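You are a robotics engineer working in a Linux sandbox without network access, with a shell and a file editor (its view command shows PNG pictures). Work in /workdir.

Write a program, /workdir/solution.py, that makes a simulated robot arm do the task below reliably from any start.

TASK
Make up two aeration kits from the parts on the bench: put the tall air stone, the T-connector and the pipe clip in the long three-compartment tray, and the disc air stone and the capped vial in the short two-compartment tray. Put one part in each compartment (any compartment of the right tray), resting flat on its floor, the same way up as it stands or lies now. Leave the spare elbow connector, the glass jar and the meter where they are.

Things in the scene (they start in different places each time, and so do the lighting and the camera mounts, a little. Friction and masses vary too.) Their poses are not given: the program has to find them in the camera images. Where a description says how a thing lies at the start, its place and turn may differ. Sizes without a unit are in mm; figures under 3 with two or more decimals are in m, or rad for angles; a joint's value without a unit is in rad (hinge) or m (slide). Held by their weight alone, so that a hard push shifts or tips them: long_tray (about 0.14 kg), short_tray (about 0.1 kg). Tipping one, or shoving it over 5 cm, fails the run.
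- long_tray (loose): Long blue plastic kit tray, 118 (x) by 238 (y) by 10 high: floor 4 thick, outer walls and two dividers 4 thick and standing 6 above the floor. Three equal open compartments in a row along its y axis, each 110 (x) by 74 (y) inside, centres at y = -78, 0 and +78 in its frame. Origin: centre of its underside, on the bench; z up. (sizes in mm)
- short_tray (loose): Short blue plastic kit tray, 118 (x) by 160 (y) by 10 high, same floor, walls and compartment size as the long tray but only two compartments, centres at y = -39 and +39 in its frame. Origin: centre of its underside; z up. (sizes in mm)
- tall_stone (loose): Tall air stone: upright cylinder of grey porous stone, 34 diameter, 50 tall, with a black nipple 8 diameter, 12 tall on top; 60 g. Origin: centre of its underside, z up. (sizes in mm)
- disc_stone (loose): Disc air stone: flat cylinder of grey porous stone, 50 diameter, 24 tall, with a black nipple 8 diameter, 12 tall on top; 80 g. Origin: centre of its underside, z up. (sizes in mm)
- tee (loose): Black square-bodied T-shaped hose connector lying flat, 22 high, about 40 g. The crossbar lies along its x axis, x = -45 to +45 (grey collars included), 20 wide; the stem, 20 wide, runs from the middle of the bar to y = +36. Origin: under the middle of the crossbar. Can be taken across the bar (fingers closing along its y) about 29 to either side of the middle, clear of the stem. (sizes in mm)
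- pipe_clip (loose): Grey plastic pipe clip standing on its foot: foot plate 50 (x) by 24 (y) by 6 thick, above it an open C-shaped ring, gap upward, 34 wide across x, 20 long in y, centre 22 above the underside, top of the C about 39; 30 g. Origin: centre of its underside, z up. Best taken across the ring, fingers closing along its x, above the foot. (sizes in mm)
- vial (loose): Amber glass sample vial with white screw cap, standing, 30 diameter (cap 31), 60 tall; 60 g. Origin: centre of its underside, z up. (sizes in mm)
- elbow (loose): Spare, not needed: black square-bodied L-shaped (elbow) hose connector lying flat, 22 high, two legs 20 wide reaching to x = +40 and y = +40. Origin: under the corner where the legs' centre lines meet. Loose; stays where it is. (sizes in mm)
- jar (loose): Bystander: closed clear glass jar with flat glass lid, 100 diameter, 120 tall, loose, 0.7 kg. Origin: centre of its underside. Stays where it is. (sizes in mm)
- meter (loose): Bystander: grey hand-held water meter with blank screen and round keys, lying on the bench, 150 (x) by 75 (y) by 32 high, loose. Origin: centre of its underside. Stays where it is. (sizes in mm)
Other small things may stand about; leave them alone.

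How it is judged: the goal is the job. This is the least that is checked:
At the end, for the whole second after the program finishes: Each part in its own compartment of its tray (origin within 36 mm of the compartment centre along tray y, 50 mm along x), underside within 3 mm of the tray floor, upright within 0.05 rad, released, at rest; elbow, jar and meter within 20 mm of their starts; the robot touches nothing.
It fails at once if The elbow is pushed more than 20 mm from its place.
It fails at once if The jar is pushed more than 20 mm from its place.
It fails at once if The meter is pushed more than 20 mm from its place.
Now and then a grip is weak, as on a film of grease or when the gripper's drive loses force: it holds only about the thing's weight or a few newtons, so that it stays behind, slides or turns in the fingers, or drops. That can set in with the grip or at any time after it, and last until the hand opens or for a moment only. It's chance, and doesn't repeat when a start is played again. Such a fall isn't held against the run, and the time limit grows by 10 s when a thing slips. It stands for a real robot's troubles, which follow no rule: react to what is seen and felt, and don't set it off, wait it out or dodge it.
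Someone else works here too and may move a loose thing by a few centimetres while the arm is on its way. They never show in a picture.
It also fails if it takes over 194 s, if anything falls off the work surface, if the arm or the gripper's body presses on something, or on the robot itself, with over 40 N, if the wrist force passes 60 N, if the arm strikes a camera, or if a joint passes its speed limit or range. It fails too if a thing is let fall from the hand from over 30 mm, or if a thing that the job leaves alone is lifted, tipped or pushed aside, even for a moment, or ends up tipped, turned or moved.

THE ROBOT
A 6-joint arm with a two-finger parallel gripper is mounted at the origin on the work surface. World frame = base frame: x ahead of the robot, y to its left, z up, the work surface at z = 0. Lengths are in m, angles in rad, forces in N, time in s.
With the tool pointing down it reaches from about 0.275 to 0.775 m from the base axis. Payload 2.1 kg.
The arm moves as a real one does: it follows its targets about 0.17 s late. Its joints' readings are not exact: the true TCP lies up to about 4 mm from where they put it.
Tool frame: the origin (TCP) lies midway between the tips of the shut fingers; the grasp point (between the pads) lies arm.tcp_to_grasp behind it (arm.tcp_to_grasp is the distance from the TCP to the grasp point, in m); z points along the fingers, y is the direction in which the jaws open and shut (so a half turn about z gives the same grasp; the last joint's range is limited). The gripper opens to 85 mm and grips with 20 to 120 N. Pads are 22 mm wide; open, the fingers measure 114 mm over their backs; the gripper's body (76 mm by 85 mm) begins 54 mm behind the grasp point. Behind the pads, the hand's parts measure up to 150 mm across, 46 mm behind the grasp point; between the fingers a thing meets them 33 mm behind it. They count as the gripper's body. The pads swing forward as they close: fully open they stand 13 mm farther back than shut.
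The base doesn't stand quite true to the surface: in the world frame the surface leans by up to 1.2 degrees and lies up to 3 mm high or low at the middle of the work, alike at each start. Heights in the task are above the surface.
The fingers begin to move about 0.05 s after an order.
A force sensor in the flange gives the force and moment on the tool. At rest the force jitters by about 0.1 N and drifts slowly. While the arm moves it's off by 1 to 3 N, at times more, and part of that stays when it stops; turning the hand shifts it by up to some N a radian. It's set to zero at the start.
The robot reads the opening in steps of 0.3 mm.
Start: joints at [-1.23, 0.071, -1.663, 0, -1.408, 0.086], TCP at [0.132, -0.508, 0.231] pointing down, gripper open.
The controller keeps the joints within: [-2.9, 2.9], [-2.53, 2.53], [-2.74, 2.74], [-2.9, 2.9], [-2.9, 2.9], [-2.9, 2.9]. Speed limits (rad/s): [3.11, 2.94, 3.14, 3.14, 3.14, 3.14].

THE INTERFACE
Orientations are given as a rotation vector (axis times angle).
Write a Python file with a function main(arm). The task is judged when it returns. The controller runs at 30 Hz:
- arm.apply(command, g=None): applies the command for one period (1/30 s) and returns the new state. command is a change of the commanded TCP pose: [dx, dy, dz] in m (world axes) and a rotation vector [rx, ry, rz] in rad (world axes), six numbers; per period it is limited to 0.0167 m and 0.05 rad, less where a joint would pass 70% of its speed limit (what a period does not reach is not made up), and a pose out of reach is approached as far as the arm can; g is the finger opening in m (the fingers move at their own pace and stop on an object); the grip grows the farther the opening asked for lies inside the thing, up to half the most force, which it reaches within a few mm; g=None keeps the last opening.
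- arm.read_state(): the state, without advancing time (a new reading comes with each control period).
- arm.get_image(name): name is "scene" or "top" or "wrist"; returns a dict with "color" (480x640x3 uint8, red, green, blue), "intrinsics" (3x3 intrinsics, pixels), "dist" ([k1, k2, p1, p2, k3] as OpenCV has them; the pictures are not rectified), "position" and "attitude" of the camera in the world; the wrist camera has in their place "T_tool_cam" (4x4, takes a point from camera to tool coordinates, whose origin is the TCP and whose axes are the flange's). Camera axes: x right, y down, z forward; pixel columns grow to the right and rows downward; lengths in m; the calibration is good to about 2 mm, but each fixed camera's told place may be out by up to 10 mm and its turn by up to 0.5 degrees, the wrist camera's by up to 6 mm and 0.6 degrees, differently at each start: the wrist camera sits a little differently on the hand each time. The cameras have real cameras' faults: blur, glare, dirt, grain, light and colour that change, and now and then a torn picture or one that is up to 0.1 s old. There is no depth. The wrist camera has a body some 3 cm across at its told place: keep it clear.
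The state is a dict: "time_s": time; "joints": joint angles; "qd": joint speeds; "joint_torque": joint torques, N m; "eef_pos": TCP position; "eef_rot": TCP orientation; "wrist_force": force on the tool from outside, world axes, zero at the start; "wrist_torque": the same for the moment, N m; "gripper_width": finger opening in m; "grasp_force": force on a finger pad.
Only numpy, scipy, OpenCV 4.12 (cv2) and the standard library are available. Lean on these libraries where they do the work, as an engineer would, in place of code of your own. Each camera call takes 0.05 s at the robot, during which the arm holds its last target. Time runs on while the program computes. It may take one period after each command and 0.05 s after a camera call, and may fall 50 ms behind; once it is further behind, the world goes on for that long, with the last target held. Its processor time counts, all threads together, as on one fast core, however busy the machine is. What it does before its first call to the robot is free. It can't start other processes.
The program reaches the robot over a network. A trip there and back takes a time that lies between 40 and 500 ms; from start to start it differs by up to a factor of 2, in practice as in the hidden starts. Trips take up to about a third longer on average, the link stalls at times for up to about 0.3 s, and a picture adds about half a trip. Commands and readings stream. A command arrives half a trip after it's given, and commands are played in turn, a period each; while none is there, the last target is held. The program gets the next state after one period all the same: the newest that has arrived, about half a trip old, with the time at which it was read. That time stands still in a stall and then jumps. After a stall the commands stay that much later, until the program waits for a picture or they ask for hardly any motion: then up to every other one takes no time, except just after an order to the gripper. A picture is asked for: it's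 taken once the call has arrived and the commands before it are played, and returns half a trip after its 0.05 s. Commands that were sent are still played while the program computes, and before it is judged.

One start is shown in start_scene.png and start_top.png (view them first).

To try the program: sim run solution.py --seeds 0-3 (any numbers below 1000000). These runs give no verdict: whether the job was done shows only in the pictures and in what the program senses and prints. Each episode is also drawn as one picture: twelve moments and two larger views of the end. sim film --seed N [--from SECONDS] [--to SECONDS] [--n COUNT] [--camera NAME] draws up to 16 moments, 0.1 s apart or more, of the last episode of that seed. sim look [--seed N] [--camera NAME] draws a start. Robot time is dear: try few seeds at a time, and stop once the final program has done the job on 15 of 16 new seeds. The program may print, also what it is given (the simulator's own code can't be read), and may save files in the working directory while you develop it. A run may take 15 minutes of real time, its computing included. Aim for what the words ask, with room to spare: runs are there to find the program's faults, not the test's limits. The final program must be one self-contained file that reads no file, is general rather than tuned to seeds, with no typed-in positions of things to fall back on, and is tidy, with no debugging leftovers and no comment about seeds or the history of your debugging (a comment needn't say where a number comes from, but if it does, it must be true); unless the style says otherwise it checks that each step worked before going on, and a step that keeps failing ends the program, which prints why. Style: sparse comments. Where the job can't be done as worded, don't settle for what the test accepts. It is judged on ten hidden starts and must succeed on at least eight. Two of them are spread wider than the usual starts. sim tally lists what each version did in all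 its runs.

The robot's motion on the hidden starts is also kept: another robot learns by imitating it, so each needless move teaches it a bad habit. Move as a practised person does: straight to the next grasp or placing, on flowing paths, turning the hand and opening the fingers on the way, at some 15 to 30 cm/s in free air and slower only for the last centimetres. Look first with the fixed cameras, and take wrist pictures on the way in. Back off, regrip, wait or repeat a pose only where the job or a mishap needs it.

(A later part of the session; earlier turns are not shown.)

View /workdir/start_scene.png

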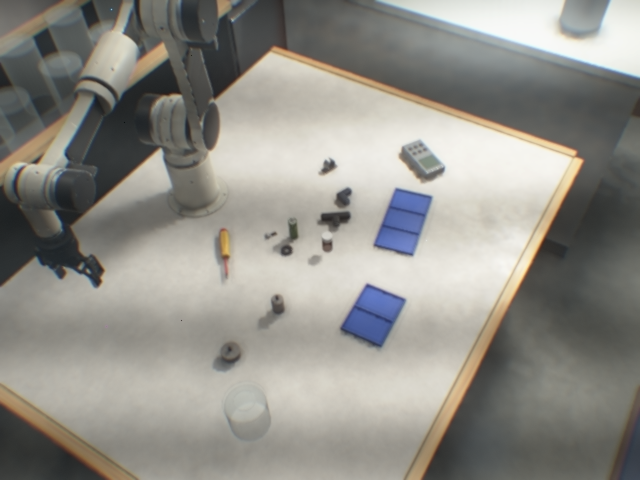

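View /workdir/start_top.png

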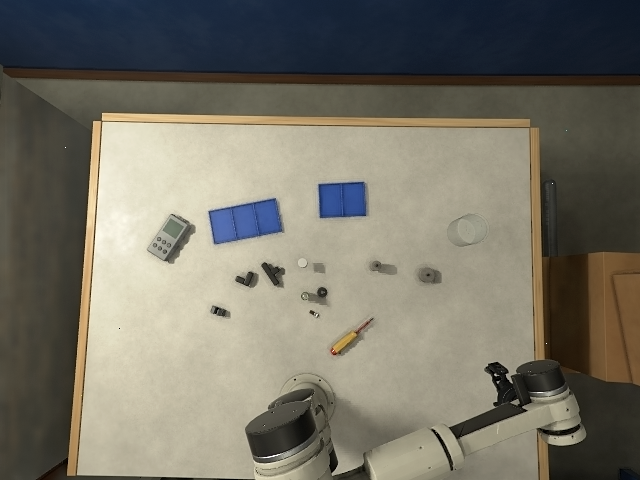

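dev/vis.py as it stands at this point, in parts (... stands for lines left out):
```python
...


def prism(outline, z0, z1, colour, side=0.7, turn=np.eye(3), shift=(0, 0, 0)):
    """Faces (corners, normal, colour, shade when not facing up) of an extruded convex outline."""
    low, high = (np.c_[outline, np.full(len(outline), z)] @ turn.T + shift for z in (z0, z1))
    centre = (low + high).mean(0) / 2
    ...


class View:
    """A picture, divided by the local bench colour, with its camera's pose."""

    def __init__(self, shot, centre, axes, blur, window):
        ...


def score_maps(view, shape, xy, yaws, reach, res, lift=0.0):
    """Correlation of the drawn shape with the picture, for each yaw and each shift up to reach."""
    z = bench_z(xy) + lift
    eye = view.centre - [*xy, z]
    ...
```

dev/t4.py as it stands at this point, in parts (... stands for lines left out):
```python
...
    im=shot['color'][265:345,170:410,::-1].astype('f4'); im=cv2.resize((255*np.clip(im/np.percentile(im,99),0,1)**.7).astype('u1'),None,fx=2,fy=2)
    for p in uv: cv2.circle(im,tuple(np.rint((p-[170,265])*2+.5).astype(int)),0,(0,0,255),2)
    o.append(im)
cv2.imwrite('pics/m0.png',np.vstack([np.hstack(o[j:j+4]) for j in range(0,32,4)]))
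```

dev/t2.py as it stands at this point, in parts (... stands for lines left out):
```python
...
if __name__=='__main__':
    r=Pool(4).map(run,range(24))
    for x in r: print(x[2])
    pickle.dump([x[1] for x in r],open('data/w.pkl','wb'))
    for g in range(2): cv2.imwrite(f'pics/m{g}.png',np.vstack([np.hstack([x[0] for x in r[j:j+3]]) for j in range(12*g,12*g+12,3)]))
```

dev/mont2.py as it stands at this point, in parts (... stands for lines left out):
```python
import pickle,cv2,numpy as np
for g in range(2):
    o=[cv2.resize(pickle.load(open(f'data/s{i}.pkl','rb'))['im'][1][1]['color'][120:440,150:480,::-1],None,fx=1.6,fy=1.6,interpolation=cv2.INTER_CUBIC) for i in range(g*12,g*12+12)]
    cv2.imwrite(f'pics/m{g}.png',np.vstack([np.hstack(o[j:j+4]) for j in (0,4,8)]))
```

```bash
cd /workdir; cat > solution.py <<'E'
"""Sort five parts into two kit trays.

Things are found by matching drawings of their shapes to the pictures: first all of them
with the fixed cameras, then each one with the wrist camera on the way in.
A hand pose is [x, y, z, yaw, tilt], the tilt being about the axis of the jaws.
"""
import itertools
from dataclasses import dataclass

import cv2
import numpy as np
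from scipy.spatial import cKDTree
from scipy.spatial.transform import Rotation as Rot

cv2.setNumThreads(1)

MM = 1e-3
PERIOD = 1 / 30
BENCH_PLANE = (0.006, -0.018, 0.007)  # height at the base and slopes along x and y
TRAY_FLOOR = 4 * MM
SPEED, TURN_SPEED, ACCEL = 0.28, 1.25, 0.9
CREEP_SPEED = 0.010
HOVER = 0.09
TRIES = 4


class Failure(Exception):
    """The job can't go on."""


class Mishap(Exception):
    """A step went wrong and can be tried again."""


def bench_z(xy):
    return BENCH_PLANE[0] + BENCH_PLANE[1] * xy[0] + BENCH_PLANE[2] * xy[1]


def rot_z(a):
    c, s = np.cos(a), np.sin(a)
    return np.array([[c, -s, 0], [s, c, 0], [0, 0, 1]])


def rot_y(a):
    c, s = np.cos(a), np.sin(a)
    return np.array([[c, 0, s], [0, 1, 0], [-s, 0, c]])


def tool_axes(pose):
    return rot_z(pose[3]) @ rot_y(pose[4]) * [1, -1, -1]


def wrap(a, period=2 * np.pi):
    return (a + period / 2) % period - period / 2


def distance(a, b):
    return float(np.hypot(a[0] - b[0], a[1] - b[1]))


# ---------------------------------------------------------------- shapes, given in mm

# Colours are relative to the bench.
GREY, BLACK, SLATE = (.55, .55, .55), (.22, .22, .22), (.42, .42, .44)
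WHITE, AMBER, GLASS = (1.15, 1.15, 1.15), (.78, .55, .45), (.9, .92, .92)
BENCH, BLUE = (1, 1, 1), (.25, .35, .8)


def prism(outline, z0, z1, colour, side=0.7):
    """Faces (corners, normal, colour, shade when not facing up) of an extruded convex outline."""
    low, high = (np.c_[outline, np.full(len(outline), z)] for z in (z0, z1))
    centre = (low + high).mean(0) / 2
    walls = [np.array([low[i - 1], low[i], high[i], high[i - 1]]) for i in range(len(low))]
    faces = []
    for corners in [low, high] + walls:
        normal = np.cross(corners[1] - corners[0], corners[2] - corners[1])
        normal *= np.sign(normal @ (corners.mean(0) - centre)) / np.linalg.norm(normal)
        faces.append((corners, normal, colour, side))
    return faces


def box(x0, x1, y0, y1, *rest):
    return prism(np.array([[x0, y0], [x1, y0], [x1, y1], [x0, y1]], float), *rest)


def cylinder(diameter, *rest):
    a = np.arange(16) * np.pi / 8
    return prism(diameter / 2 * np.c_[np.cos(a), np.sin(a)], *rest)


def moved(faces, turn, shift):
    return [(corners @ turn.T + shift, turn @ normal, *look) for corners, normal, *look in faces]


def clip_faces():
    segment = box(-7, 7, -10, 10, 13.5, 17, SLATE, 0.55)
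    ring = [f for k in range(1, 8) for f in moved(segment, rot_y(k * np.pi / 4), (0, 0, 22))]
    return box(-25, 25, -12, 12, 0, 6, SLATE) + ring


def tray_faces(cells):
    half = 39 * cells + 2
    faces = box(-59, 59, -half, half, 0, 4, BLUE)
    for y in np.linspace(2 - half, half - 2, cells + 1):
        faces += box(-59, 59, y - 2, y + 2, 4, 10, BLUE)
    return faces + box(-59, -55, -half, half, 4, 10, BLUE) + box(55, 59, -half, half, 4, 10, BLUE)


@dataclass
class Grip:
    """Where the fingertips go in a shape's frame, the hand's yaw there (None: any), the width held."""
    tips: tuple
    yaw: float | None
    width: float


class Shape:
    """A thing in one way of resting. It looks the same after a turn by period (0: any turn)."""

    def __init__(self, faces, period, grips=(), stood=None):
        self.faces = sorted(faces, key=lambda f: f[0][:, 2].mean())
        self.period, self.stood = period, stood
        self.grips = [Grip(np.array(tips) * MM, yaw, width * MM) for tips, yaw, width in grips]
        self.points = np.vstack([f[0] for f in self.faces]) * MM
        ends = np.cumsum([0] + [len(f[0]) for f in self.faces])
        self.spans = list(zip(ends[:-1], ends[1:]))
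        self.anchors = self.points[ends[:-1]]
        self.normals = np.array([f[1] for f in self.faces])
        self.colours = [tuple(160 * np.array(colour) * (side + (1 - side) * max(normal[2], 0)))
                        for _, normal, colour, side in self.faces]
        self.height = self.points[:, 2].max()
        self.radius = np.linalg.norm(self.points[:, :2], axis=1).max()
        edges = np.vstack([np.linspace(a, b, 2 + int(np.linalg.norm(a - b) / 6)) for corners, *_ in faces
                           for a, b in zip(corners, np.roll(corners, 1, 0))])
        self.cloud = edges[np.unique(np.rint(edges / 4), axis=0, return_index=True)[1]] * MM

    def yaws(self, step):
        return np.linspace(0, self.period, round(self.period / step), False) if self.period else np.zeros(1)

    def toppled(self, middle, radius, width):
        """The same thing on its side, top towards +x. Its stood maps points back to the upright frame."""
        turn, shift = rot_y(np.pi / 2) @ rot_z(np.pi / 2), np.array([-middle, 0, radius])
        return Shape(moved(self.faces, turn, shift), 2 * np.pi, [((-4, 0, 13), 0, width)], (turn, shift * MM))


SHAPES = {
    "tall_stone": Shape(cylinder(34, 0, 50, GREY) + cylinder(8, 50, 62, BLACK), 0, [((0, 0, 23), None, 34)]),
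    "disc_stone": Shape(cylinder(50, 0, 24, GREY) + cylinder(8, 24, 36, BLACK), 0, [((0, 0, 8), None, 50)]),
    "vial": Shape(cylinder(30, 0, 48, AMBER) + cylinder(31, 48, 60, WHITE), 0, [((0, 0, 23), None, 31)]),
    "tee": Shape(box(-43, 43, -10, 10, 0, 22, BLACK) + box(-10, 10, 10, 35, 0, 22, BLACK), 2 * np.pi,
                 [((0, 13, 9), 0, 46), ((29, 0, 8), 0, 20), ((-29, 0, 8), 0, 20)]),
    "pipe_clip": Shape(clip_faces(), np.pi, [((0, 0, 13), np.pi / 2, 34), ((0, 0, 13), 0, 20)]),
    "elbow": Shape(box(-10, 38, -10, 10, 0, 22, BLACK) + box(-10, 10, 10, 38, 0, 22, BLACK), 2 * np.pi),
    "meter": Shape(box(-75, 75, -37.5, 37.5, 0, 32, SLATE), np.pi),
    "jar": Shape(cylinder(100, 0, 120, GLASS, 1), 0),
    "long_tray": Shape(tray_faces(3), np.pi),
    "short_tray": Shape(tray_faces(2), np.pi),
}
TOPPLED = {
    "tall_stone": SHAPES["tall_stone"].toppled(34, 17, 34),
    "vial": SHAPES["vial"].toppled(38, 15, 30),
    "pipe_clip": SHAPES["pipe_clip"].toppled(26, 11, 34),
}
KITS = {"long_tray": ("tall_stone", "pipe_clip", "tee"), "short_tray": ("disc_stone", "vial")}
PARTS = [name for kit in KITS.values() for name in kit]
TRAY_HALF = {"long_tray": np.array([0.059, 0.119]), "short_tray": np.array([0.059, 0.080])}
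CELL_HALF, CELL_PITCH = np.array([0.055, 0.037]), 0.078


@dataclass
class Thing:
    shape: Shape
    xy: np.ndarray
    yaw: float = 0.0
    score: float = 0.0
    lift: float = 0.0

    def to_world(self, points):
        return points @ rot_z(self.yaw).T + [*self.xy, bench_z(self.xy) + self.lift]

    def to_local(self, xy):
        return (xy - self.xy) @ rot_z(self.yaw)[:2, :2]

    def covers(self, xy, half):
        return (abs(self.to_local(xy)) < half).all(-1)


def tip_setback(width):
    """How far the fingertips stand behind the TCP: they swing on links 57 mm long."""
    return 0.94 * (56.9 * MM - np.sqrt((57.1 * MM) ** 2 - (width / 2 - 4.9 * MM) ** 2))


def hand_boxes(width):
    """Boxes (low corner, high corner) in the tool frame round fingers, links, body, wrist and camera."""
    y, tip = width / 2 / MM, -tip_setback(width) / MM
    finger = [((-11, y, -80), (11, y + 8, tip)), ((-11, y, -80), (11, y + 15, tip - 12)),
              ((-16, y, -110), (16, y + 33, tip - 42)), ((-20, 20, -125), (20, 68, -85))]
    mirrored = [((a[0], -b[1], a[2]), (b[0], -a[1], b[2])) for a, b in finger]
    body = [((-38, -43, -130), (38, 43, -72)), ((-50, -50, -330), (50, 50, -150)), ((40, -5, -165), (95, 40, -120))]
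    return np.array(finger + mirrored + body) * MM


# ---------------------------------------------------------------- vision

class View:
    """A picture, divided by the local bench colour, with its camera's pose."""

    def __init__(self, shot, centre, axes, blur, window):
        self.K, self.dist, self.raw = shot["intrinsics"], shot["dist"], shot["color"]
        self.centre, self.axes, self.blur = np.array(centre), axes, blur
        small = cv2.medianBlur(cv2.resize(self.raw, None, fx=.25, fy=.25, interpolation=cv2.INTER_AREA), 5)
        bench = cv2.morphologyEx(small, cv2.MORPH_CLOSE, np.ones((window, window), "u1"))
        bench = cv2.resize(cv2.blur(bench.astype("f4"), (window // 4,) * 2), self.raw.shape[1::-1])
        self.image = (self.raw + np.float32(2)) / (bench + 2)
        self.valid = np.ones(self.raw.shape[:2], "f4")

    def project(self, points):
        p = (points - self.centre) @ self.axes
        p = p[..., :2] / np.maximum(p[..., 2:], 1e-3)
        p *= 1 + self.dist[0] * (p * p).sum(-1, keepdims=True)
        return (p * self.K.diagonal()[:2] + self.K[:2, 2]).astype("f4")

    def sample(self, image, points):
        return cv2.remap(image, self.project(points), None, cv2.INTER_LINEAR)


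def fixed_view(shot, blur):
    return View(shot, shot["position"], Rot.from_rotvec(shot["attitude"]).as_matrix(), blur, 13)


def wrist_view(shot, mount, position, axes, width):
    view = View(shot, mount[:3, 3], mount[:3, :3], 0, 49)
    for corners in hand_boxes(width)[:-2] + np.array([[-1.5 * MM], [1.5 * MM]]):
        outline = view.project(np.array(list(itertools.product(*corners.T))))
        cv2.fillConvexPoly(view.valid, cv2.convexHull(outline.astype("i4")), 0)
    view.valid[[0, 1, -2, -1]] = view.valid[:, [0, 1, -2, -1]] = 0
    view.centre, view.axes = position + axes @ view.centre, axes @ view.axes
    return view


def fit_mount(shot, width):
    """The wrist camera's mount, shifted until the pads' outlines fit the picture, and the fit's quality."""
    mount = shot["T_tool_cam"].copy()
    view = View(shot, mount[:3, 3], mount[:3, :3], 0, 49)
    points, normals = [], []
    for side in (-1, 1):
        near = np.array([11 * MM, side * width / 2, -tip_setback(width)])
        far, back = near * [-1, 1, 1], near + [0, side * 6 * MM, 0]
        middle = view.project((far + back) / 2 - [0, 0, 10 * MM])
        for a, b in ((near, far), (near, back), (far, far - [0, 0, 20 * MM]), (back, back - [0, 0, 8 * MM])):
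            normal = (view.project(b) - view.project(a))[::-1] * [1, -1]
            normals += [normal * np.sign(normal @ (view.project(a) - middle)) / np.linalg.norm(normal)] * 8
            points += list(np.linspace(a, b, 10)[1:-1])
    grey = cv2.GaussianBlur(view.raw.mean(2, dtype="f4"), (0, 0), 1)
    grey /= np.percentile(grey[::4, ::4], 80)
    slope = cv2.merge([cv2.Sobel(grey, -1, 1, 0), cv2.Sobel(grey, -1, 0, 1)])
    shift = np.zeros(3)
    for step in (1.5 * MM, 0.4 * MM):
        shifts = shift + step * np.array(list(itertools.product(range(-5, 6), repeat=3)))
        fits = np.tanh((view.sample(slope, np.array(points) - shifts[:, None]) * normals).sum(2)).mean(1)
        shift = shifts[fits.argmax()]
    mount[:3, 3] += shift
    return mount, fits.max()


def grid(xy, z, half, res):
    """Points of a level plane; rows run along x, columns along y."""
    x, y = np.meshgrid(*(c + np.arange(-h, h + 1) * res for c, h in zip(xy, half)), indexing="ij")
    return np.dstack([x, y, np.full(x.shape, z)])


def bench_grid(height, res):
    points = grid((0.52, 0), height, (int(0.34 / res), int(0.62 / res)), res)
    points[..., 2] += bench_z(points.transpose(2, 0, 1))
    return points


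def draw(shape, eye, yaw, half, res, ground):
    """The shape and its cover as seen from eye, laid on the plane at its mid-height."""
    turn = rot_z(yaw)
    p = shape.points @ turn.T
    p = eye[:2] + (p[:, :2] - eye[:2]) * (eye[2] - shape.height / 2) / (eye[2] - p[:, 2:])
    p = np.rint(((p[:, ::-1] / res + half) * 3 + 1) * 16).astype("i4")
    size = 2 * half + 1
    canvas = np.empty((3 * size, 3 * size, 4), "u1")
    cv2.rectangle(canvas, (0, 0), (3 * size, 3 * size), (*(160.0 * c for c in ground), 0), -1)
    for k in np.flatnonzero(((eye @ turn - shape.anchors) * shape.normals).sum(1) > 0):
        cv2.fillConvexPoly(canvas, p[slice(*shape.spans[k])], (*shape.colours[k], 160), cv2.LINE_8, 4)
    canvas = cv2.resize(canvas, (size, size), interpolation=cv2.INTER_AREA).astype("f4") / 160
    return canvas[..., :3], canvas[..., 3]


def slopes(image):
    return cv2.Sobel(image, -1, 1, 0, scale=1 / 8), cv2.Sobel(image, -1, 0, 1, scale=1 / 8)


def shading(image):
    """Features for things on the bare bench: signed edges and redness."""
    red, green, blue = cv2.split(image)
    gx, gy = slopes((red + green + blue) / 3)
    gain = 1 / np.sqrt(np.sqrt(gx * gx + gy * gy + 0.03 ** 2))
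    return cv2.merge([gx * gain, gy * gain, red - green])


def outlines(image):
    """Features for things before any background: the directions of colour edges."""
    gx, gy = slopes(image)
    mean = np.full((1, 3), 1 / 3)
    a, b = cv2.transform(gx * gx - gy * gy, mean), cv2.transform(2 * gx * gy, mean)
    gain = (np.hypot(a, b) + 0.015 ** 2) ** -0.8
    return cv2.merge([a * gain, b * gain])


def score_maps(view, guess, yaws, reach, res, features):
    """Correlation of the drawn shape with the picture, for each yaw and each shift up to reach."""
    shape, z = guess.shape, bench_z(guess.xy) + guess.lift
    eye = view.centre - [*guess.xy, z]
    lean = (np.hypot(*eye[:2]) + shape.radius) / (eye[2] - shape.height)
    half = int((shape.radius + min(lean, 2.5) * shape.height / 2) / res) + 4
    uv = view.project(grid(guess.xy, z + shape.height / 2, half + np.rint(np.full(2, reach) / res).astype(int), res))
    image, valid = (cv2.remap(a, uv, None, cv2.INTER_LINEAR, borderMode=cv2.BORDER_REPLICATE)
                    for a in (view.image, view.valid))
    seen = features(cv2.GaussianBlur(image, (0, 0), 0.6)) * valid[..., None]
    energy = np.einsum("ijk,ijk->ij", seen, seen) + np.float32(0.02 ** 2)
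    maps = []
    for yaw in yaws:
        drawn, cover = draw(shape, eye, yaw, half, res, BENCH if features is shading else BLUE)
        mask = np.minimum(cv2.GaussianBlur(cover, (0, 0), 1.5) * 5, 1)
        model = features(cv2.GaussianBlur(drawn, (0, 0), max(0.7, view.blur / res)))
        weighted = model * mask[..., None]
        norm = np.maximum(cv2.matchTemplate(energy, mask, cv2.TM_CCORR), 1e-6) * np.vdot(weighted, model)
        maps.append(cv2.matchTemplate(seen, weighted, cv2.TM_CCORR) / np.sqrt(norm))
    return np.array(maps)


def joint_maps(views, guess, yaws, reach, res, features):
    """The views' mean score; all but the first may be off by a few mm."""
    first, *others = (score_maps(v, guess, yaws, reach, res, features) for v in views)
    slack = np.ones((2 * round(4 * MM / res) + 1,) * 2, "u1")
    return np.mean([first] + [[cv2.dilate(m, slack) for m in maps] for maps in others], axis=0)


def search(views, guess, yaws, reach, res, count, features=shading):
    """The best separate matches round a guess."""
    maps = joint_maps(views, guess, yaws, reach, res, features)
    best = maps.max(0)
    cells = np.argwhere(best == cv2.dilate(best, np.ones((2 * int(12 * MM / res) + 1,) * 2, "u1")))
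    return [Thing(guess.shape, guess.xy + ((i, j) - np.array(best.shape) // 2) * res,
                  yaws[maps[:, i, j].argmax()], float(best[i, j]), guess.lift)
            for i, j in cells[np.argsort(-best[tuple(cells.T)])[:count]]]


def refine(views, guess, reach, res, turn, features=shading):
    """The best match close to a guess, interpolated between the poses tried."""
    yaws = guess.yaw + turn * np.arange(-2, 3) if guess.shape.period and turn else [guess.yaw]
    maps = joint_maps(views, guess, yaws, reach, res, features)
    index = np.array(np.unravel_index(maps.argmax(), maps.shape))
    top, fine = maps[tuple(index)], index.astype(float)
    for axis, step in enumerate(np.eye(3, dtype=int)):
        if 0 < index[axis] < maps.shape[axis] - 1:
            a, b = maps[tuple(index - step)], maps[tuple(index + step)]
            fine[axis] += (b - a) / (2 * (2 * top - a - b) + 1e-9)
    return Thing(guess.shape, guess.xy + (fine[1:] - np.array(maps.shape[1:]) // 2) * res,
                 float(np.interp(fine[0], np.arange(len(yaws)), yaws)), float(top), guess.lift)


def by_score(things):
    return sorted(things, key=lambda t: -t.score)


def find_trays(view):
    """Blue rectangles of the trays' sizes."""
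    red, green, blue = cv2.split(cv2.GaussianBlur(view.raw.astype("f4"), (0, 0), 0.8) + 4)
    res = 2 * MM
    points = bench_grid(6 * MM, res)
    blueness = view.sample(np.log(blue / red), points)
    blueness -= np.median(blueness[::4, ::4])
    found = {}
    for level in np.percentile(blueness[::2, ::2], 98) * np.array([0.5, 0.35, 0.25, 0.65]):
        mask = cv2.morphologyEx((blueness > level).astype("u1"), cv2.MORPH_OPEN, np.ones((7, 7), "u1"))
        for contour in cv2.findContours(mask, cv2.RETR_EXTERNAL, cv2.CHAIN_APPROX_SIMPLE)[0]:
            middle, sides, angle = cv2.minAreaRect(contour)
            yaw = wrap(-np.radians(angle) + (np.pi / 2 if sides[0] <= sides[1] else 0), np.pi)
            for name, half in TRAY_HALF.items():
                misfit = abs(np.sort(sides) * res - 2 * half).sum()
                if misfit < 0.03 and (name not in found or -misfit > found[name].score):
                    found[name] = Thing(SHAPES[name], points[0, 0, :2] + np.array(middle[::-1]) * res, yaw, -misfit)
    return found


def align(view, seen, wanted):
    """Move a camera so that the points it saw fall on their wanted places."""
    a, b = seen @ [1, 1j], wanted @ [1, 1j]
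    gain = 1 + 0.7 * ((b[0] - b[1]) / (a[0] - a[1]) - 1) if len(a) > 1 else 1
    centre = b.mean() + gain * (complex(*view.centre[:2]) - a.mean())
    view.centre = np.array([centre.real, centre.imag, view.centre[2] * abs(gain)])
    view.axes = rot_z(np.angle(gain)) @ view.axes


def candidates(views, shape, free, count):
    """The likeliest poses of a shape on the bench, at places that free accepts."""
    res = 8 * MM if shape.radius > 0.049 else 4.5 * MM if shape.period else 3.5 * MM
    found = []
    for y in (-0.45, -0.15, 0.15, 0.45):
        found += search(views[:1] if shape.period else views, Thing(shape, np.array([0.47, y])),
                        shape.yaws(0.42), (0.29, 0.153), res, 12)
    found = by_score(t for t in found if 0.24 < np.hypot(*t.xy) < 0.9 and free(t.xy))[:count]
    return by_score(refine(views, t, 1.5 * res, 0.5 * res, 0.14) for t in found)


def find_clutter(views, things):
    """Points above the bench that stand out in both fixed views and belong to no known thing."""
    odd = [cv2.dilate(cv2.GaussianBlur(abs(v.image - 1).max(2), (0, 0), 0.8), np.ones((2, 2), "u1")) for v in views]
    points = np.vstack([bench_grid(z * MM, 5 * MM) for z in (18, 32, 46, 60)])
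    points = points[np.minimum(*(v.sample(o, points) for v, o in zip(views, odd))) > 0.2]
    known = cKDTree(np.vstack([t.to_world(t.shape.cloud)[:, :2] for t in things.values()]))
    keep = (known.query(points[:, :2])[0] > 22 * MM) & (np.hypot(*points[:, :2].T) > 0.22)
    for name, half in (*TRAY_HALF.items(), ("meter", (0.075, 0.038)), ("jar", 0.04)):
        keep &= ~things[name].covers(points[:, :2], half)
    return points[keep] + [0, 0, 6 * MM]


def survey(views):
    """All known things from the top and scene views, or None if some are missing."""
    top, scene = (find_trays(v) for v in views)
    common = [n for n in top if n in scene]
    if not common or len(top | scene) < 2:
        return None
    seen = [np.array([trays[n].xy for n in common]) for trays in (top, scene)]
    for view, points in zip(views, seen):
        align(view, points, 0.6 * seen[0] + 0.4 * seen[1])
    things = find_trays(views[0])
    if len(things) < 2:
        things = find_trays(views[1]) | things
    if len(things) < 2:
        return None
    taken = [(things[n], half + 0.01) for n, half in TRAY_HALF.items()]

    def free(xy):
        return not any(thing.covers(xy, half) for thing, half in taken)

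    things["meter"] = candidates(views, SHAPES["meter"], free, 2)[0]
    taken.append((things["meter"], (0.085, 0.047)))
    names = PARTS + ["elbow"]
    options = [candidates(views, SHAPES[n], free, 4) for n in names]
    choices = sorted(itertools.product(*options), key=lambda c: -sum(t.score for t in c))
    choice = next((c for c in choices if all(distance(a.xy, b.xy) > 0.038 for a, b in itertools.combinations(c, 2))), None)
    if choice is None or min(t.score for t in choice) < 0.5:
        return None
    things.update(zip(names, choice))
    taken = [(thing, np.add(half, 0.03)) for thing, half in taken] + [(t, 0.055) for t in choice]
    things["jar"] = candidates(views, SHAPES["jar"], free, 3)[0]
    return things


# ---------------------------------------------------------------- motion

def trajectory(waypoints, brake):
    """One pose per period along the waypoints, with rounded corners and limited speed and acceleration."""
    scale = np.array([1, 1, 1, 0.12, 0.12])
    corners = [np.array(waypoints[0]) * scale]
    for p in waypoints[1:]:
        if np.linalg.norm(p * scale - corners[-1]) > 0.2 * MM:
            corners.append(p * scale)
    if len(corners) < 2:
        return np.array(waypoints[-1:])
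    path, u = [corners[0]], np.linspace(0, 1, 40)[:, None]
    for k in range(1, len(corners) - 1):
        cuts = []
        for other in (k - 1, k + 1):
            leg = corners[other] - corners[k]
            share = 0.98 if other in (0, len(corners) - 1) else 0.49
            cuts.append(corners[k] + leg * min(share, (0.055 if not leg[:2].any() else 0.08) / np.linalg.norm(leg)))
        path += list((1 - u) ** 2 * cuts[0] + 2 * u * (1 - u) * corners[k] + u ** 2 * cuts[1])
    path = np.array(path + [corners[-1]])
    along = np.r_[0, np.cumsum(np.linalg.norm(np.diff(path, axis=0), axis=1))]
    s, ds = np.linspace(0, along[-1], 8 + int(along[-1] / (3 * MM)), retstep=True)
    path = np.array([np.interp(s, along, column) for column in path.T]).T
    tangent = np.gradient(path, ds, axis=0)
    bend = np.linalg.norm(np.gradient(tangent, ds, axis=0), axis=1)
    speed = 1 / np.max([np.linalg.norm(tangent[:, :3], axis=1) / SPEED, np.sqrt(bend / (1.5 * ACCEL)),
                        np.linalg.norm((tangent / scale)[:, 3:], axis=1) / TURN_SPEED], axis=0)
    speed[[0, -1]] = 0
    gap = s[:, None] - s
    speed = np.sqrt((speed ** 2 + 2 * np.where(gap > 0, ACCEL * gap, -brake * gap)).min(1))
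    times = np.r_[0, np.cumsum(2 * ds / (speed[1:] + speed[:-1]))]
    ticks = np.linspace(0, times[-1], 1 + int(np.ceil(times[-1] / PERIOD)))[1:]
    k = np.clip(np.searchsorted(times, ticks) - 1, 0, len(s) - 2)
    dt = ticks - times[k]
    reached = s[k] + dt * (speed[k] + (speed[k + 1] - speed[k]) * dt / (2 * np.diff(times)[k]))
    return np.array([np.interp(reached, s, column) for column in path.T]).T / scale


def last_joint(pose):
    return np.arctan2(pose[1], pose[0]) + 0.1 - pose[3]


class Hand:
    """The arm, commanded by absolute hand poses."""

    def __init__(self, arm):
        self.arm, self.state = arm, arm.read_state()
        self.pose = np.zeros(5)
        self.pose[3] = self.state["joints"][0] - self.state["joints"][5]
        self.adopt_reading()
        self.mount, self.mount_fit = None, -1
        self.held_width = None

    @property
    def width(self):
        return self.state["gripper_width"]

    def adopt_reading(self):
        self.axes = Rot.from_rotvec(self.state["eef_rot"]).as_matrix()
        yaw = self.pose[3] + wrap(np.arctan2(self.axes[1, 0], self.axes[0, 0]) - self.pose[3])
        self.pose = np.r_[self.state["eef_pos"], yaw, -np.arcsin(self.axes[2, 0])]

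    def step(self, pose, opening=None):
        axes = tool_axes(pose)
        turn = Rot.from_matrix(axes @ self.axes.T).as_rotvec()
        self.state = self.arm.apply(np.r_[pose[:3] - self.pose[:3], turn], opening)
        self.pose, self.axes = np.array(pose), axes

    def wait(self, periods, opening=None):
        for _ in range(periods):
            self.step(self.pose, opening)

    def lost_part(self):
        return self.held_width is not None and self.width < self.held_width - 7 * MM

    def move(self, waypoints, opening=None, open_above=-1.0, brake=ACCEL, guard=None):
        """Follow the waypoints, setting the opening once high enough. Stops on a drop or a bump."""
        force = self.state["wrist_force"]
        for pose in trajectory([self.pose, *waypoints], brake):
            before = self.pose
            self.step(pose, opening if pose[2] > open_above else None)
            if self.lost_part():
                for share in np.linspace(1, 0, 6):
                    self.step(self.pose + share * (pose - before))
                raise Mishap("it slipped out of the fingers")
            if guard and self.state["wrist_force"][2] - force[2] > guard:
                self.back_off()
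                raise Mishap("the hand met something on the way down")

    def back_off(self):
        z = self.state["eef_pos"][2]
        while self.pose[2] < z:
            self.step(np.r_[self.pose[:2], min(z, self.pose[2] + 15 * MM), self.pose[3:]])

    def touch_down(self, lowest):
        """Creep down until the held part meets something. Holds still while the readings stall."""
        forces = [self.state["wrist_force"][2]]
        while self.pose[2] > lowest:
            stamp = self.state["time_s"]
            self.step(self.pose - [0, 0, CREEP_SPEED * PERIOD, 0, 0])
            for _ in range(30):
                if self.state["time_s"] > stamp:
                    break
                self.wait(1)
            forces.append(self.state["wrist_force"][2])
            if self.lost_part():
                raise Mishap("it slipped out of the fingers")
            if forces[-1] - np.median(forces[-12:]) > 3.5:
                self.back_off()
                return True
        return False

    def picture(self, camera):
        shot = self.arm.get_image(camera)
        self.state = self.arm.read_state()
        return shot

    def look(self, settle=3):
        self.wait(settle)
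        shot = self.picture("wrist")
        if self.mount_fit < 0.65 and self.held_width is None:
            mount, fit = fit_mount(shot, self.width)
            if fit > self.mount_fit:
                self.mount, self.mount_fit = mount, fit
        axes = Rot.from_rotvec(self.state["eef_rot"]).as_matrix()
        if np.linalg.norm(self.state["eef_pos"] - self.pose[:3]) > 10 * MM or abs(axes - self.axes).max() > 0.06:
            self.wait(12)
            self.adopt_reading()
            return self.look(0)
        return wrist_view(shot, self.mount, self.state["eef_pos"], axes, self.width)

    def fixed_views(self):
        return [fixed_view(self.picture("top"), 1.4 * MM), fixed_view(self.picture("scene"), 3.2 * MM)]


def clearance(pose, width, points):
    """The least distance from the hand to the points."""
    local = (points - pose[:3]) @ tool_axes(pose)
    boxes = hand_boxes(width)[:, :, None]
    outside = np.maximum(boxes[:, 0] - local, local - boxes[:, 1])
    gaps = np.linalg.norm(np.maximum(outside, 0), axis=2) + np.minimum(outside.max(2), 0)
    return gaps.min(initial=1.0)


def awkwardness(pose, start, gap):
    """The cost of a hand pose: turning, nearness to things and to the arm's limits."""
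    wrist = np.hypot(*(pose[:3] - 0.28 * tool_axes(pose)[:, 2])[:2])
    joint = abs(last_joint(pose))
    return (abs(pose[3] - start[3]) + 0.25 * joint + 100 * max(0, joint - 2.6 + abs(pose[4]))
            + (max(0, 0.016 - gap) / 0.006) ** 2 + 100 * abs(pose[4]) * max(0, abs(wrist - 0.53) - 0.2))


# ---------------------------------------------------------------- the job

@dataclass
class Grasp:
    grip: Grip
    pose: np.ndarray
    opening: float
    gap: float
    cost: float


@dataclass
class Load:
    """A held part: the TCP and the hand's turn in the frame of the upright part."""
    tcp: np.ndarray
    yaw: float
    tilt: float


class Job:
    def __init__(self, arm):
        self.hand = Hand(arm)
        self.hand.look(0)
        for _ in range(TRIES):
            views = self.hand.fixed_views()
            self.things = survey(views)
            if self.things:
                break
        else:
            raise Failure("the fixed cameras don't show both trays and all parts")
        self.clutter = find_clutter(views, self.things)
        self.cameras = [(v.centre, v.axes) for v in views]
        self.surveyed, self.offsets = set(self.things), []
        self.cells = {}
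        for tray, kit in KITS.items():
            self.assign_cells(tray, kit)

    # ------------------------------------------------ what is where

    def assign_cells(self, tray, kit):
        """Fill the tray in the kit's order or its reverse, which keeps the tall stone away from the tee."""
        ys = CELL_PITCH * (np.arange(len(kit)) - (len(kit) - 1) / 2)
        parts = self.things[tray].to_local(np.array([self.things[n].xy for n in kit]))
        ys = min(ys, ys[::-1], key=lambda y: np.hypot(parts[:, 0], parts[:, 1] - y).sum())
        self.cells.update({name: (tray, y) for name, y in zip(kit, ys)})

    def cell(self, name):
        tray, y = self.cells[name]
        tray = self.things[tray]
        return Thing(SHAPES[name], tray.to_world(np.array([0, y, 0]))[:2], tray.yaw, lift=TRAY_FLOOR)

    def in_cell(self, name):
        thing = self.things[name]
        return thing.shape is SHAPES[name] and self.cell(name).covers(
            thing.to_world(thing.shape.points)[:, :2], CELL_HALF + 2 * MM).all()

    def on_tray(self, xy, margin):
        return any(self.things[n].covers(xy, half + margin) for n, half in TRAY_HALF.items())

    def update(self, name, thing):
        """Take a wrist sighting, and correct by it what only the fixed cameras have seen."""
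        offset = thing.xy - self.things[name].xy
        if name in self.surveyed and np.hypot(*offset) < (0.012 if self.offsets else 0.022):
            self.offsets.append(offset)
            for other in self.surveyed:
                self.things[other].xy = self.things[other].xy + offset
            self.clutter[:, :2] += offset
        self.surveyed.discard(name)
        self.things[name] = thing

    def obstacles(self, without, near=None):
        points = np.vstack([self.clutter] + [t.to_world(t.shape.cloud) for n, t in self.things.items() if n != without])
        return points if near is None else points[np.hypot(*(points[:, :2] - near[0]).T) < near[1]]

    def unclaimed(self, name, xy):
        others = (t for n, t in self.things.items() if n != name and n not in KITS)
        return (all(distance(xy, t.xy) > 0.7 * t.shape.radius + 0.012 for t in others)
                and not (np.hypot(*(self.clutter[:, :2] - xy).T) < 6 * MM).any())

    def sight(self, view, name, guess, reach, any_yaw=False):
        """A part's pose in a wrist view, or None."""
        shape = guess.shape
        yaws = shape.yaws(0.26) if any_yaw or not shape.period else guess.yaw + 0.22 * np.arange(-2, 3)
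        modes = [(shading, 0.0, 0.62)]
        if self.on_tray(guess.xy, reach if any_yaw else shape.radius / 2):
            modes.append((outlines, TRAY_FLOOR, 0.5))
        found = []
        for features, lift, least in modes:
            rough = search([view], Thing(shape, guess.xy, lift=lift), yaws, reach, 2.2 * MM, 3, features)
            rough = [t for t in rough if self.unclaimed(name, t.xy)
                     and self.on_tray(t.xy, -shape.radius / 2 if not lift else shape.radius / 2) == bool(lift)]
            for thing in rough[:1]:
                thing = refine([view], thing, 4 * MM, 1.1 * MM, 0.07, features)
                thing.score -= least
                found.append(thing)
        return next((t for t in by_score(found) if t.score > 0), None)

    def sight_any(self, view, name, xy, reach):
        """A part near xy, upright or on its side, or None."""
        shapes = [table[name] for table in (SHAPES, TOPPLED) if name in table]
        found = [self.sight(view, name, Thing(shape, xy), reach, any_yaw=True) for shape in shapes]
        return next(iter(by_score(filter(None, found))), None)

    def sight_tray(self, view, name):
        tray = self.things[name]
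        rough = search([view], tray, tray.yaw + 0.12 * np.arange(-2, 3), 0.055, 4 * MM, 1)[0]
        found = refine([view], rough, 6 * MM, 2 * MM, 0.03)
        return found if found.score > 0.3 else None

    def find_again(self, name):
        """Look for a part that isn't where it should be: from above, then with the fixed cameras."""
        hand, last = self.hand, self.things[name].xy

        def look_round(xy):
            yaw = hand.pose[3] + last_joint([*xy, 0, hand.pose[3]])
            yaw = np.clip(hand.pose[3], yaw - 2.4, yaw + 2.4)
            spot = xy - 0.03 * rot_z(yaw)[:2, 0]
            spot *= np.clip(np.hypot(*spot), 0.3, 0.72) / np.hypot(*spot)
            self.travel(np.r_[spot, bench_z(xy) + 0.15, yaw, 0], None, 0.085)
            return self.sight_any(hand.look(5), name, xy, 0.11)

        found = look_round(last)
        if not found:
            side = -1.0 if last[1] > 0 else 1.0
            self.travel(np.r_[0.2, 0.4 * side, 0.22, side, 0], None)
            hand.wait(6)
            views = hand.fixed_views()
            for view, (centre, axes) in zip(views, self.cameras):
                view.centre, view.axes = centre + [*np.sum(self.offsets + [np.zeros(2)], axis=0), 0], axes
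            likely = by_score(t for table in (SHAPES, TOPPLED) if name in table
                              for t in candidates(views, table[name], lambda xy: self.unclaimed(name, xy), 3))
            found = next(filter(None, (look_round(t.xy) for t in likely[:3])), None)
        if not found:
            raise Failure(f"the {name} can't be found in a pose from which it can be taken")
        self.surveyed.discard(name)
        self.things[name] = found

    # ------------------------------------------------ planning

    def plan_grasp(self, name, start):
        thing = self.things[name]
        shape = thing.shape
        points = self.obstacles(name, (thing.xy, 0.3 if shape.stood else 0.14))
        options = []
        for rank, grip in enumerate(shape.grips):
            if grip.yaw is None:
                yaws = start[3] + np.arange(-8, 9) * np.pi / 12
            else:
                yaws = start[3] + wrap(thing.yaw + grip.yaw - start[3], np.pi) + np.pi * np.arange(-1, 2)
            for yaw, spare in itertools.product(yaws, (26 * MM, 16 * MM)):
                tilt = np.pi / 4 * np.cos(yaw - thing.yaw) if shape.stood else 0.0
                pose = np.r_[thing.to_world(grip.tips), yaw, tilt]
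                pose[:3] += tool_axes(pose)[:, 2] * tip_setback(grip.width)
                gap = min(clearance(pose, grip.width + spare, points), clearance(pose, grip.width, points))
                cost = awkwardness(pose, start, gap) + 3 * bool(rank) + (spare < 20 * MM)
                options.append(Grasp(grip, pose, grip.width + spare, gap, cost))
        return min(options, key=lambda g: g.cost)

    def plan_placing(self, name, load, width, start, keep_yaw=False):
        """The hand pose that stands the part in the middle of its compartment, and the part's pose there."""
        goal = self.cell(name)
        points = self.obstacles(name, (goal.xy, 0.3 if load.tilt else 0.14))
        step = np.pi if name == "tee" else np.pi / 2 if name == "pipe_clip" else np.pi / 12
        nearest = start[3] + wrap(goal.yaw + load.yaw - start[3], step)
        middle = np.r_[(goal.shape.points.min(0) + goal.shape.points.max(0))[:2] / 2, 0]
        options = []
        for yaw in [nearest] if keep_yaw else nearest + np.arange(-np.pi, np.pi + 0.01, step):
            part = Thing(goal.shape, goal.xy - (rot_z(yaw - load.yaw) @ middle)[:2], yaw - load.yaw, lift=goal.lift)
            pose = np.r_[part.to_world(load.tcp), yaw, load.tilt]
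            options.append((awkwardness(pose, start, clearance(pose, width + 12 * MM, points)), pose, part))
        return min(options, key=lambda o: o[0])[1:]

    def next_part(self, names):
        """The nearest part, putting off those that are hemmed in."""
        def cost(name):
            grasp = self.plan_grasp(name, self.hand.pose)
            return distance(self.hand.pose, grasp.pose) + 0.05 * grasp.cost
        return min(names, key=cost)

    # ------------------------------------------------ acting

    def travel(self, goal, carried, opening=None, hang=0.0):
        """Rise, cross over whatever stands on the way, and sink to the goal."""
        start = self.hand.pose
        line = np.linspace(start, goal, 30)
        nearest = line[np.hypot(line[:, 0], line[:, 1]).argmin()].copy()
        via = []
        if np.hypot(*nearest[:2]) < min(0.32, np.hypot(*start[:2]) - 0.01, np.hypot(*goal[:2]) - 0.01):
            nearest[:2] *= 0.35 / np.hypot(*nearest[:2])
            via, line = [nearest], np.vstack([np.linspace(start, nearest, 15), np.linspace(nearest, goal, 15)])
        points = self.obstacles(carried)
        aside = cKDTree(line[:, :2]).query(points[:, :2])[0]
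        body = SHAPES[carried].radius if carried else 0.04
        tops = np.r_[points[aside < body + 0.04, 2] + hang, points[aside < 0.11, 2] - 0.035]
        level = bench_z(line[len(line) // 2]) + (0.06 + hang if carried else HOVER + 0.015)
        level = max(level, tops.max(initial=0) + 0.03, goal[2] + 0.015)
        if distance(start, goal) < 0.03 and start[2] > goal[2] - 0.03:
            waypoints = [goal]
        else:
            rise = [np.r_[start[:2], level, start[3:]]] if start[2] < level else []
            waypoints = rise + [np.r_[p[:2], max(level, p[2]), p[3:]] for p in via + [goal]] + [goal]
        self.hand.move(waypoints, opening, open_above=min(start[2] + 0.045, goal[2] - 0.005))

    def sink(self, goal, clear, opening=None):
        """Line up over the goal while still above the height clear, then go straight down."""
        start = self.hand.pose
        offset = distance(start, goal) + 0.04 * abs(start[3] - goal[3])
        knee = start[2] - 0.3 * (start[2] - clear) if offset > 4 * MM else (start[2] + clear) / 2
        waypoints = [np.r_[goal[:2], z, goal[3:]] for z in (knee, clear) if goal[2] < z <= start[2]]
        self.hand.move(waypoints + [goal], opening, brake=0.35, guard=10)

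    def pick(self, name):
        hand = self.hand
        grasp = self.plan_grasp(name, hand.pose)
        for _ in range(TRIES):
            before = self.things[name]
            if not 0.26 < np.hypot(*grasp.pose[:2]) < 0.78:
                raise Failure(f"the {name} is out of reach")
            hover = np.r_[grasp.pose[:2], bench_z(before.xy) + HOVER, grasp.pose[3:]]
            self.travel(hover, None, grasp.opening)
            view = hand.look()
            thing = self.sight(view, name, before, 0.055) or self.sight_any(view, name, before.xy, 0.07)
            if not thing:
                self.find_again(name)
            else:
                self.update(name, thing)
            grasp = self.plan_grasp(name, hand.pose)
            if thing and distance(hover, grasp.pose) < 0.03 and abs(grasp.pose - hover)[3:].max() < 0.6:
                break
        else:
            raise Mishap("it keeps moving")
        if grasp.gap < 0:
            raise Mishap("there is no room for the fingers")
        self.sink(grasp.pose, bench_z(thing.xy) + thing.shape.height + 5 * MM, grasp.opening)
        hand.wait(2)
        self.close_on(grasp.grip.width)
        tcp = np.r_[thing.to_local(grasp.pose[:2]), grasp.pose[2] - bench_z(thing.xy) - thing.lift]
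        yaw, tilt = grasp.pose[3] - thing.yaw, grasp.pose[4]
        if thing.shape.stood:
            turn, shift = thing.shape.stood
            return Load((tcp - shift) @ turn, yaw - np.pi / 2, -tilt)
        return Load(tcp, yaw, tilt)

    def close_on(self, width):
        hand, widths = self.hand, []
        for _ in range(40):
            hand.wait(1, max(0.0, width - 16 * MM))
            widths.append(hand.width)
            if len(widths) > 2 and np.ptp(widths[-2:]) < 0.4 * MM and hand.state["grasp_force"] > 15:
                break
            if hand.width < width - 8 * MM or (len(widths) > 20 and np.ptp(widths[-12:]) < 0.4 * MM):
                break
        if abs(hand.width - width) > 6 * MM:
            raise Mishap(f"the fingers closed to {hand.width / MM:.0f} mm, not {width / MM:.0f} mm")
        if hand.state["grasp_force"] < 15:
            raise Mishap("the grip is weak")
        hand.held_width = hand.width

    def slide_in_hand(self, view, name, load):
        """How far the part may hang below where it was gripped."""
        state, yaw = self.hand.state, self.hand.pose[3] - load.yaw
        origin = state["eef_pos"] - rot_z(yaw) @ load.tcp
        guess = Thing(SHAPES[name], origin[:2], yaw, lift=origin[2] - bench_z(origin))
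        seen = refine([view], guess, 14 * MM, 0.8 * MM, 0, outlines)
        ray = view.centre - origin - [0, 0, guess.shape.height / 2]
        slide = (seen.xy - guess.xy) @ ray[:2] * ray[2] / (ray[:2] @ ray[:2])
        return 0.0 if seen.score > 0.35 and abs(slide) < 4 * MM else 0.025

    def place(self, name, load):
        hand, tray = self.hand, self.cells[name][0]
        pose, part = self.plan_placing(name, load, hand.held_width, hand.pose)
        for _ in range(TRIES):
            hover = pose + [0, 0, 0.042, 0, 0]
            self.travel(hover, name, hang=0.045 if load.tilt else load.tcp[2])
            view = hand.look()
            seen = self.sight_tray(view, tray)
            if seen:
                self.update(tray, seen)
            pose, part = self.plan_placing(name, load, hand.held_width, hand.pose, keep_yaw=True)
            if seen and distance(hover, pose) < 0.025:
                break
        else:
            raise Failure(f"the {tray} can't be made out")
        slide = self.slide_in_hand(view, name, load)
        self.sink(pose + [0, 0, 4 * MM + slide, 0, 0], pose[2] + 0.02)
        touched = hand.touch_down(pose[2] - 7 * MM)
        self.things[name] = part
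        self.let_go()
        view = hand.look(0)
        seen = refine([view], part, 0.02, 1.1 * MM, 0.1, outlines)
        if seen.score < 0.35:
            raise Mishap("it isn't standing where it was put")
        self.things[name] = seen
        if not self.in_cell(name):
            raise Mishap("it isn't inside its compartment")

    def let_go(self):
        hand = self.hand
        opening = min(0.085, hand.width + 13 * MM)
        hand.held_width = None
        hand.wait(5, opening)

    def stow(self, name):
        hand = self.hand
        for _ in range(TRIES):
            try:
                self.place(name, self.pick(name))
                return
            except Mishap as mishap:
                reason = mishap
                print(f"{name}: {mishap}")
                if hand.held_width is not None:
                    self.things[name].xy = hand.state["eef_pos"][:2].copy()
                    self.surveyed.discard(name)
                self.let_go()
                self.find_again(name)
                if self.in_cell(name):
                    return
        raise Failure(f"the {name} can't be stowed: {reason}")

    def run(self):
        left = list(PARTS)
        while left:
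            name = self.next_part(left)
            self.stow(name)
            left.remove(name)
        self.hand.move([np.r_[self.hand.pose[:2], 0.13, self.hand.pose[3:]]])
        self.hand.wait(6)


def main(arm):
    try:
        Job(arm).run()
        print("Both kits are made up.")
    except Failure as failure:
        print(f"Stopped: {failure}.")
E
cat > dev/wrap.py <<'E'

# ---- development wrapper
import pickle, time, traceback, os
_main=main
class Rec:
    def __init__(s,arm): s.a=arm; s.log=[]; s.ims=[]; s.ev=[]; s.tcp_to_grasp=arm.tcp_to_grasp; s.t=0
    def apply(s,c,g=None):
        st=s.a.apply(c,g); s.log.append((np.array(c),g,st)); s.t=st['time_s']; return st
    def read_state(s): return s.a.read_state()
    def get_image(s,n):
        im=s.a.get_image(n); st=s.a.read_state(); s.t=st['time_s']; s.ims.append((n,im,st)); return im
def _t(t):
    if t is None: return None
    k=[n for n,v in SHAPES.items() if v is t.shape]
    return dict(shape=k[0] if k else '/'+[n for n,v in TOPPLED.items() if v is t.shape][0],xy=t.xy.copy(),yaw=t.yaw,score=t.score,lift=t.lift)
def main(arm):
    r=Rec(arm); G=globals(); np.set_printoptions(precision=1,suppress=True,linewidth=200)
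    _ref=G['refine']
    def ref(views,guess,reach,res,turn,features=shading):
        o=_ref(views,guess,reach,res,turn,features)
        if len(views)==1: r.ev.append(('ref',r.t,len(r.ims)-1,views[0].centre,views[0].axes,_t(guess),_t(o),features.__name__,reach))
        return o
    G['refine']=ref
    def hook(cls,n,f):
        o=getattr(cls,n)
        def w(s,*a,**k):
            pre=f(s,a,None,True); t0=time.process_time(); x=o(s,*a,**k); m=f(s,a,x,pre)
            if m: r.ev.append(('msg',r.t,m))
            return x
        setattr(cls,n,w)
    hook(Job,'update',lambda s,a,x,p: s.things[a[0]].xy.copy() if p is True else f'upd {a[0]} {a[1].xy*1e3} d={(a[1].xy-p)*1e3} s={a[1].score:.2f}')
    hook(Job,'slide_in_hand',lambda s,a,x,p: None if p is True else f"inhand {x} s={r.ev[-1][6]['score']:.2f} d={(r.ev[-1][6]['xy']-r.ev[-1][5]['xy'])@rot_z(s.hand.pose[3])[:2,:2]*1e3}")
    hook(Job,'close_on',lambda s,a,x,p: None if p is True else f"closed w={s.hand.width*1e3:.1f} f={s.hand.state['grasp_force']:.0f} q6={s.hand.state['joints'][5]:.2f} gap={getattr(s,'_g',0)*1e3:.0f}")
    hook(Job,'plan_grasp',lambda s,a,x,p: None if p is True else setattr(s,'_g',x.gap))
    hook(Hand,'touch_down',lambda s,a,x,p: None if p is True else f"touch {x} dz={(s.pose[2]-a[0]-.007)*1e3:.1f}")
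    hook(Job,'place',lambda s,a,x,p: None if p is True else f"placed {a[0]} s={s.things[a[0]].score:.2f} off={s.cell(a[0]).to_local(s.things[a[0]].xy)*1e3}")
    hook(Job,'assign_cells',lambda s,a,x,p: None if p is True else r.ev.append(('world',{n:_t(t) for n,t in s.things.items()},s.clutter.copy())))
    _p=print
    G['print']=lambda m: (r.ev.append(('msg',r.t,'** '+m)),_p(f'{r.t:.1f} {m}'))
    try: G.get('DEVMAIN',_main)(r)
    except Exception: traceback.print_exc(); _p(traceback.format_exc())
    finally:
        fn='/workdir/data/run_%d.pkl'%(time.time_ns()//10**6%10**9); pickle.dump((r.log,r.ims,r.ev),open(fn,'wb')); _p(fn)
E
cat > dev/go.sh <<'E'
#!/bin/bash
cd /workdir; cat solution.py $2 dev/wrap.py > dev/run.py
sim run dev/run.py --seeds $1 > dev/out.txt; cat dev/out.txt
awk '/^seed [0-9]+:/{s=$2; sub(":","",s)} /data\/run_/{print $1, "data/r" s ".pkl"}' dev/out.txt | while read a b; do mv $a $b; done
E
chmod +x dev/go.sh
cat > dev/show.py <<'E'
import sys,pickle; sys.path.insert(0,'.')
from solution import *
def thing(d): return Thing(TOPPLED[d['shape'][1:]] if d['shape'][0]=='/' else SHAPES[d['shape']],d['xy'],d['yaw'],d['score'],d['lift'])
def show(seed,pic=True):
    log,ims,ev=pickle.load(open(f'data/r{seed}.pkl','rb'))
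    out={}
    for e in ev:
        if e[0]=='msg': print(f'{e[1]:.1f}',e[2])
        if e[0]=='ref':
            _,t,k,c,ax,g,o,f,reach=e; v=View(ims[k][1],c,ax,0,49)
            if k not in out:
                im=v.raw[...,::-1].astype('f4'); out[k]=[(255*np.clip(im/np.percentile(im,99),0,1)**.7).astype('u1').copy(),0]
            im=out[k][0]; T=thing(o); uv=v.project(T.to_world(T.shape.points))
            for (a,b),n in zip(T.shape.spans,T.shape.normals):
                if n[2]>.6: cv2.polylines(im,[(uv[a:b]*16).astype('i4')],True,(0,0,255),1,cv2.LINE_AA,4)
            cv2.putText(im,f"{t:.1f} {o['shape']} {f[:3]} {o['score']:.2f}",(105,75+14*out[k][1]),0,.45,(0,255,255)); out[k][1]+=1
    o=[x[0][60:380,100:500] for x in out.values()]; o+=[0*o[0]]*(-len(o)%5)
    cv2.imwrite('pics/m0.png',np.vstack([np.hstack(o[j:j+5]) for j in range(0,len(o),5)]))
if __name__=='__main__':
    for s in sys.argv[1:]: print('seed',s); show(s)
E
cat > dev/t5.py <<'E'
import sys,pickle,time; sys.path.insert(0,'.')
from solution import *
import vis
from multiprocessing import Pool
W=pickle.load(open('data/w.pkl','rb'))
def run(i):
    d=pickle.load(open(f'data/s{i}.pkl','rb')); t0=time.process_time()
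    v=[fixed_view(d['im'][2][1],1.4*MM),fixed_view(d['im'][3][1],3.2*MM)]
    w=survey(v); c=find_clutter(v,w); dt=time.process_time()-t0
    return i,round(dt,2),[(n,round(distance(w[n].xy,W[i][n].xy)*1e3)) for n in w if distance(w[n].xy,W[i][n].xy)>.018 or (w[n].shape.period and abs(wrap(w[n].yaw-W[i][n].yaw,w[n].shape.period))>.15)],w['jar'].xy.round(2),round(min(w[n].score for n in PARTS),2),len(c),np.unique((c[c[:,2]>.04,:2]*20).round()/20,axis=0).tolist()
for r in Pool(4).map(run,range(24)): print(*r)
E
OMP_NUM_THREADS=1 python dev/t5.py
```

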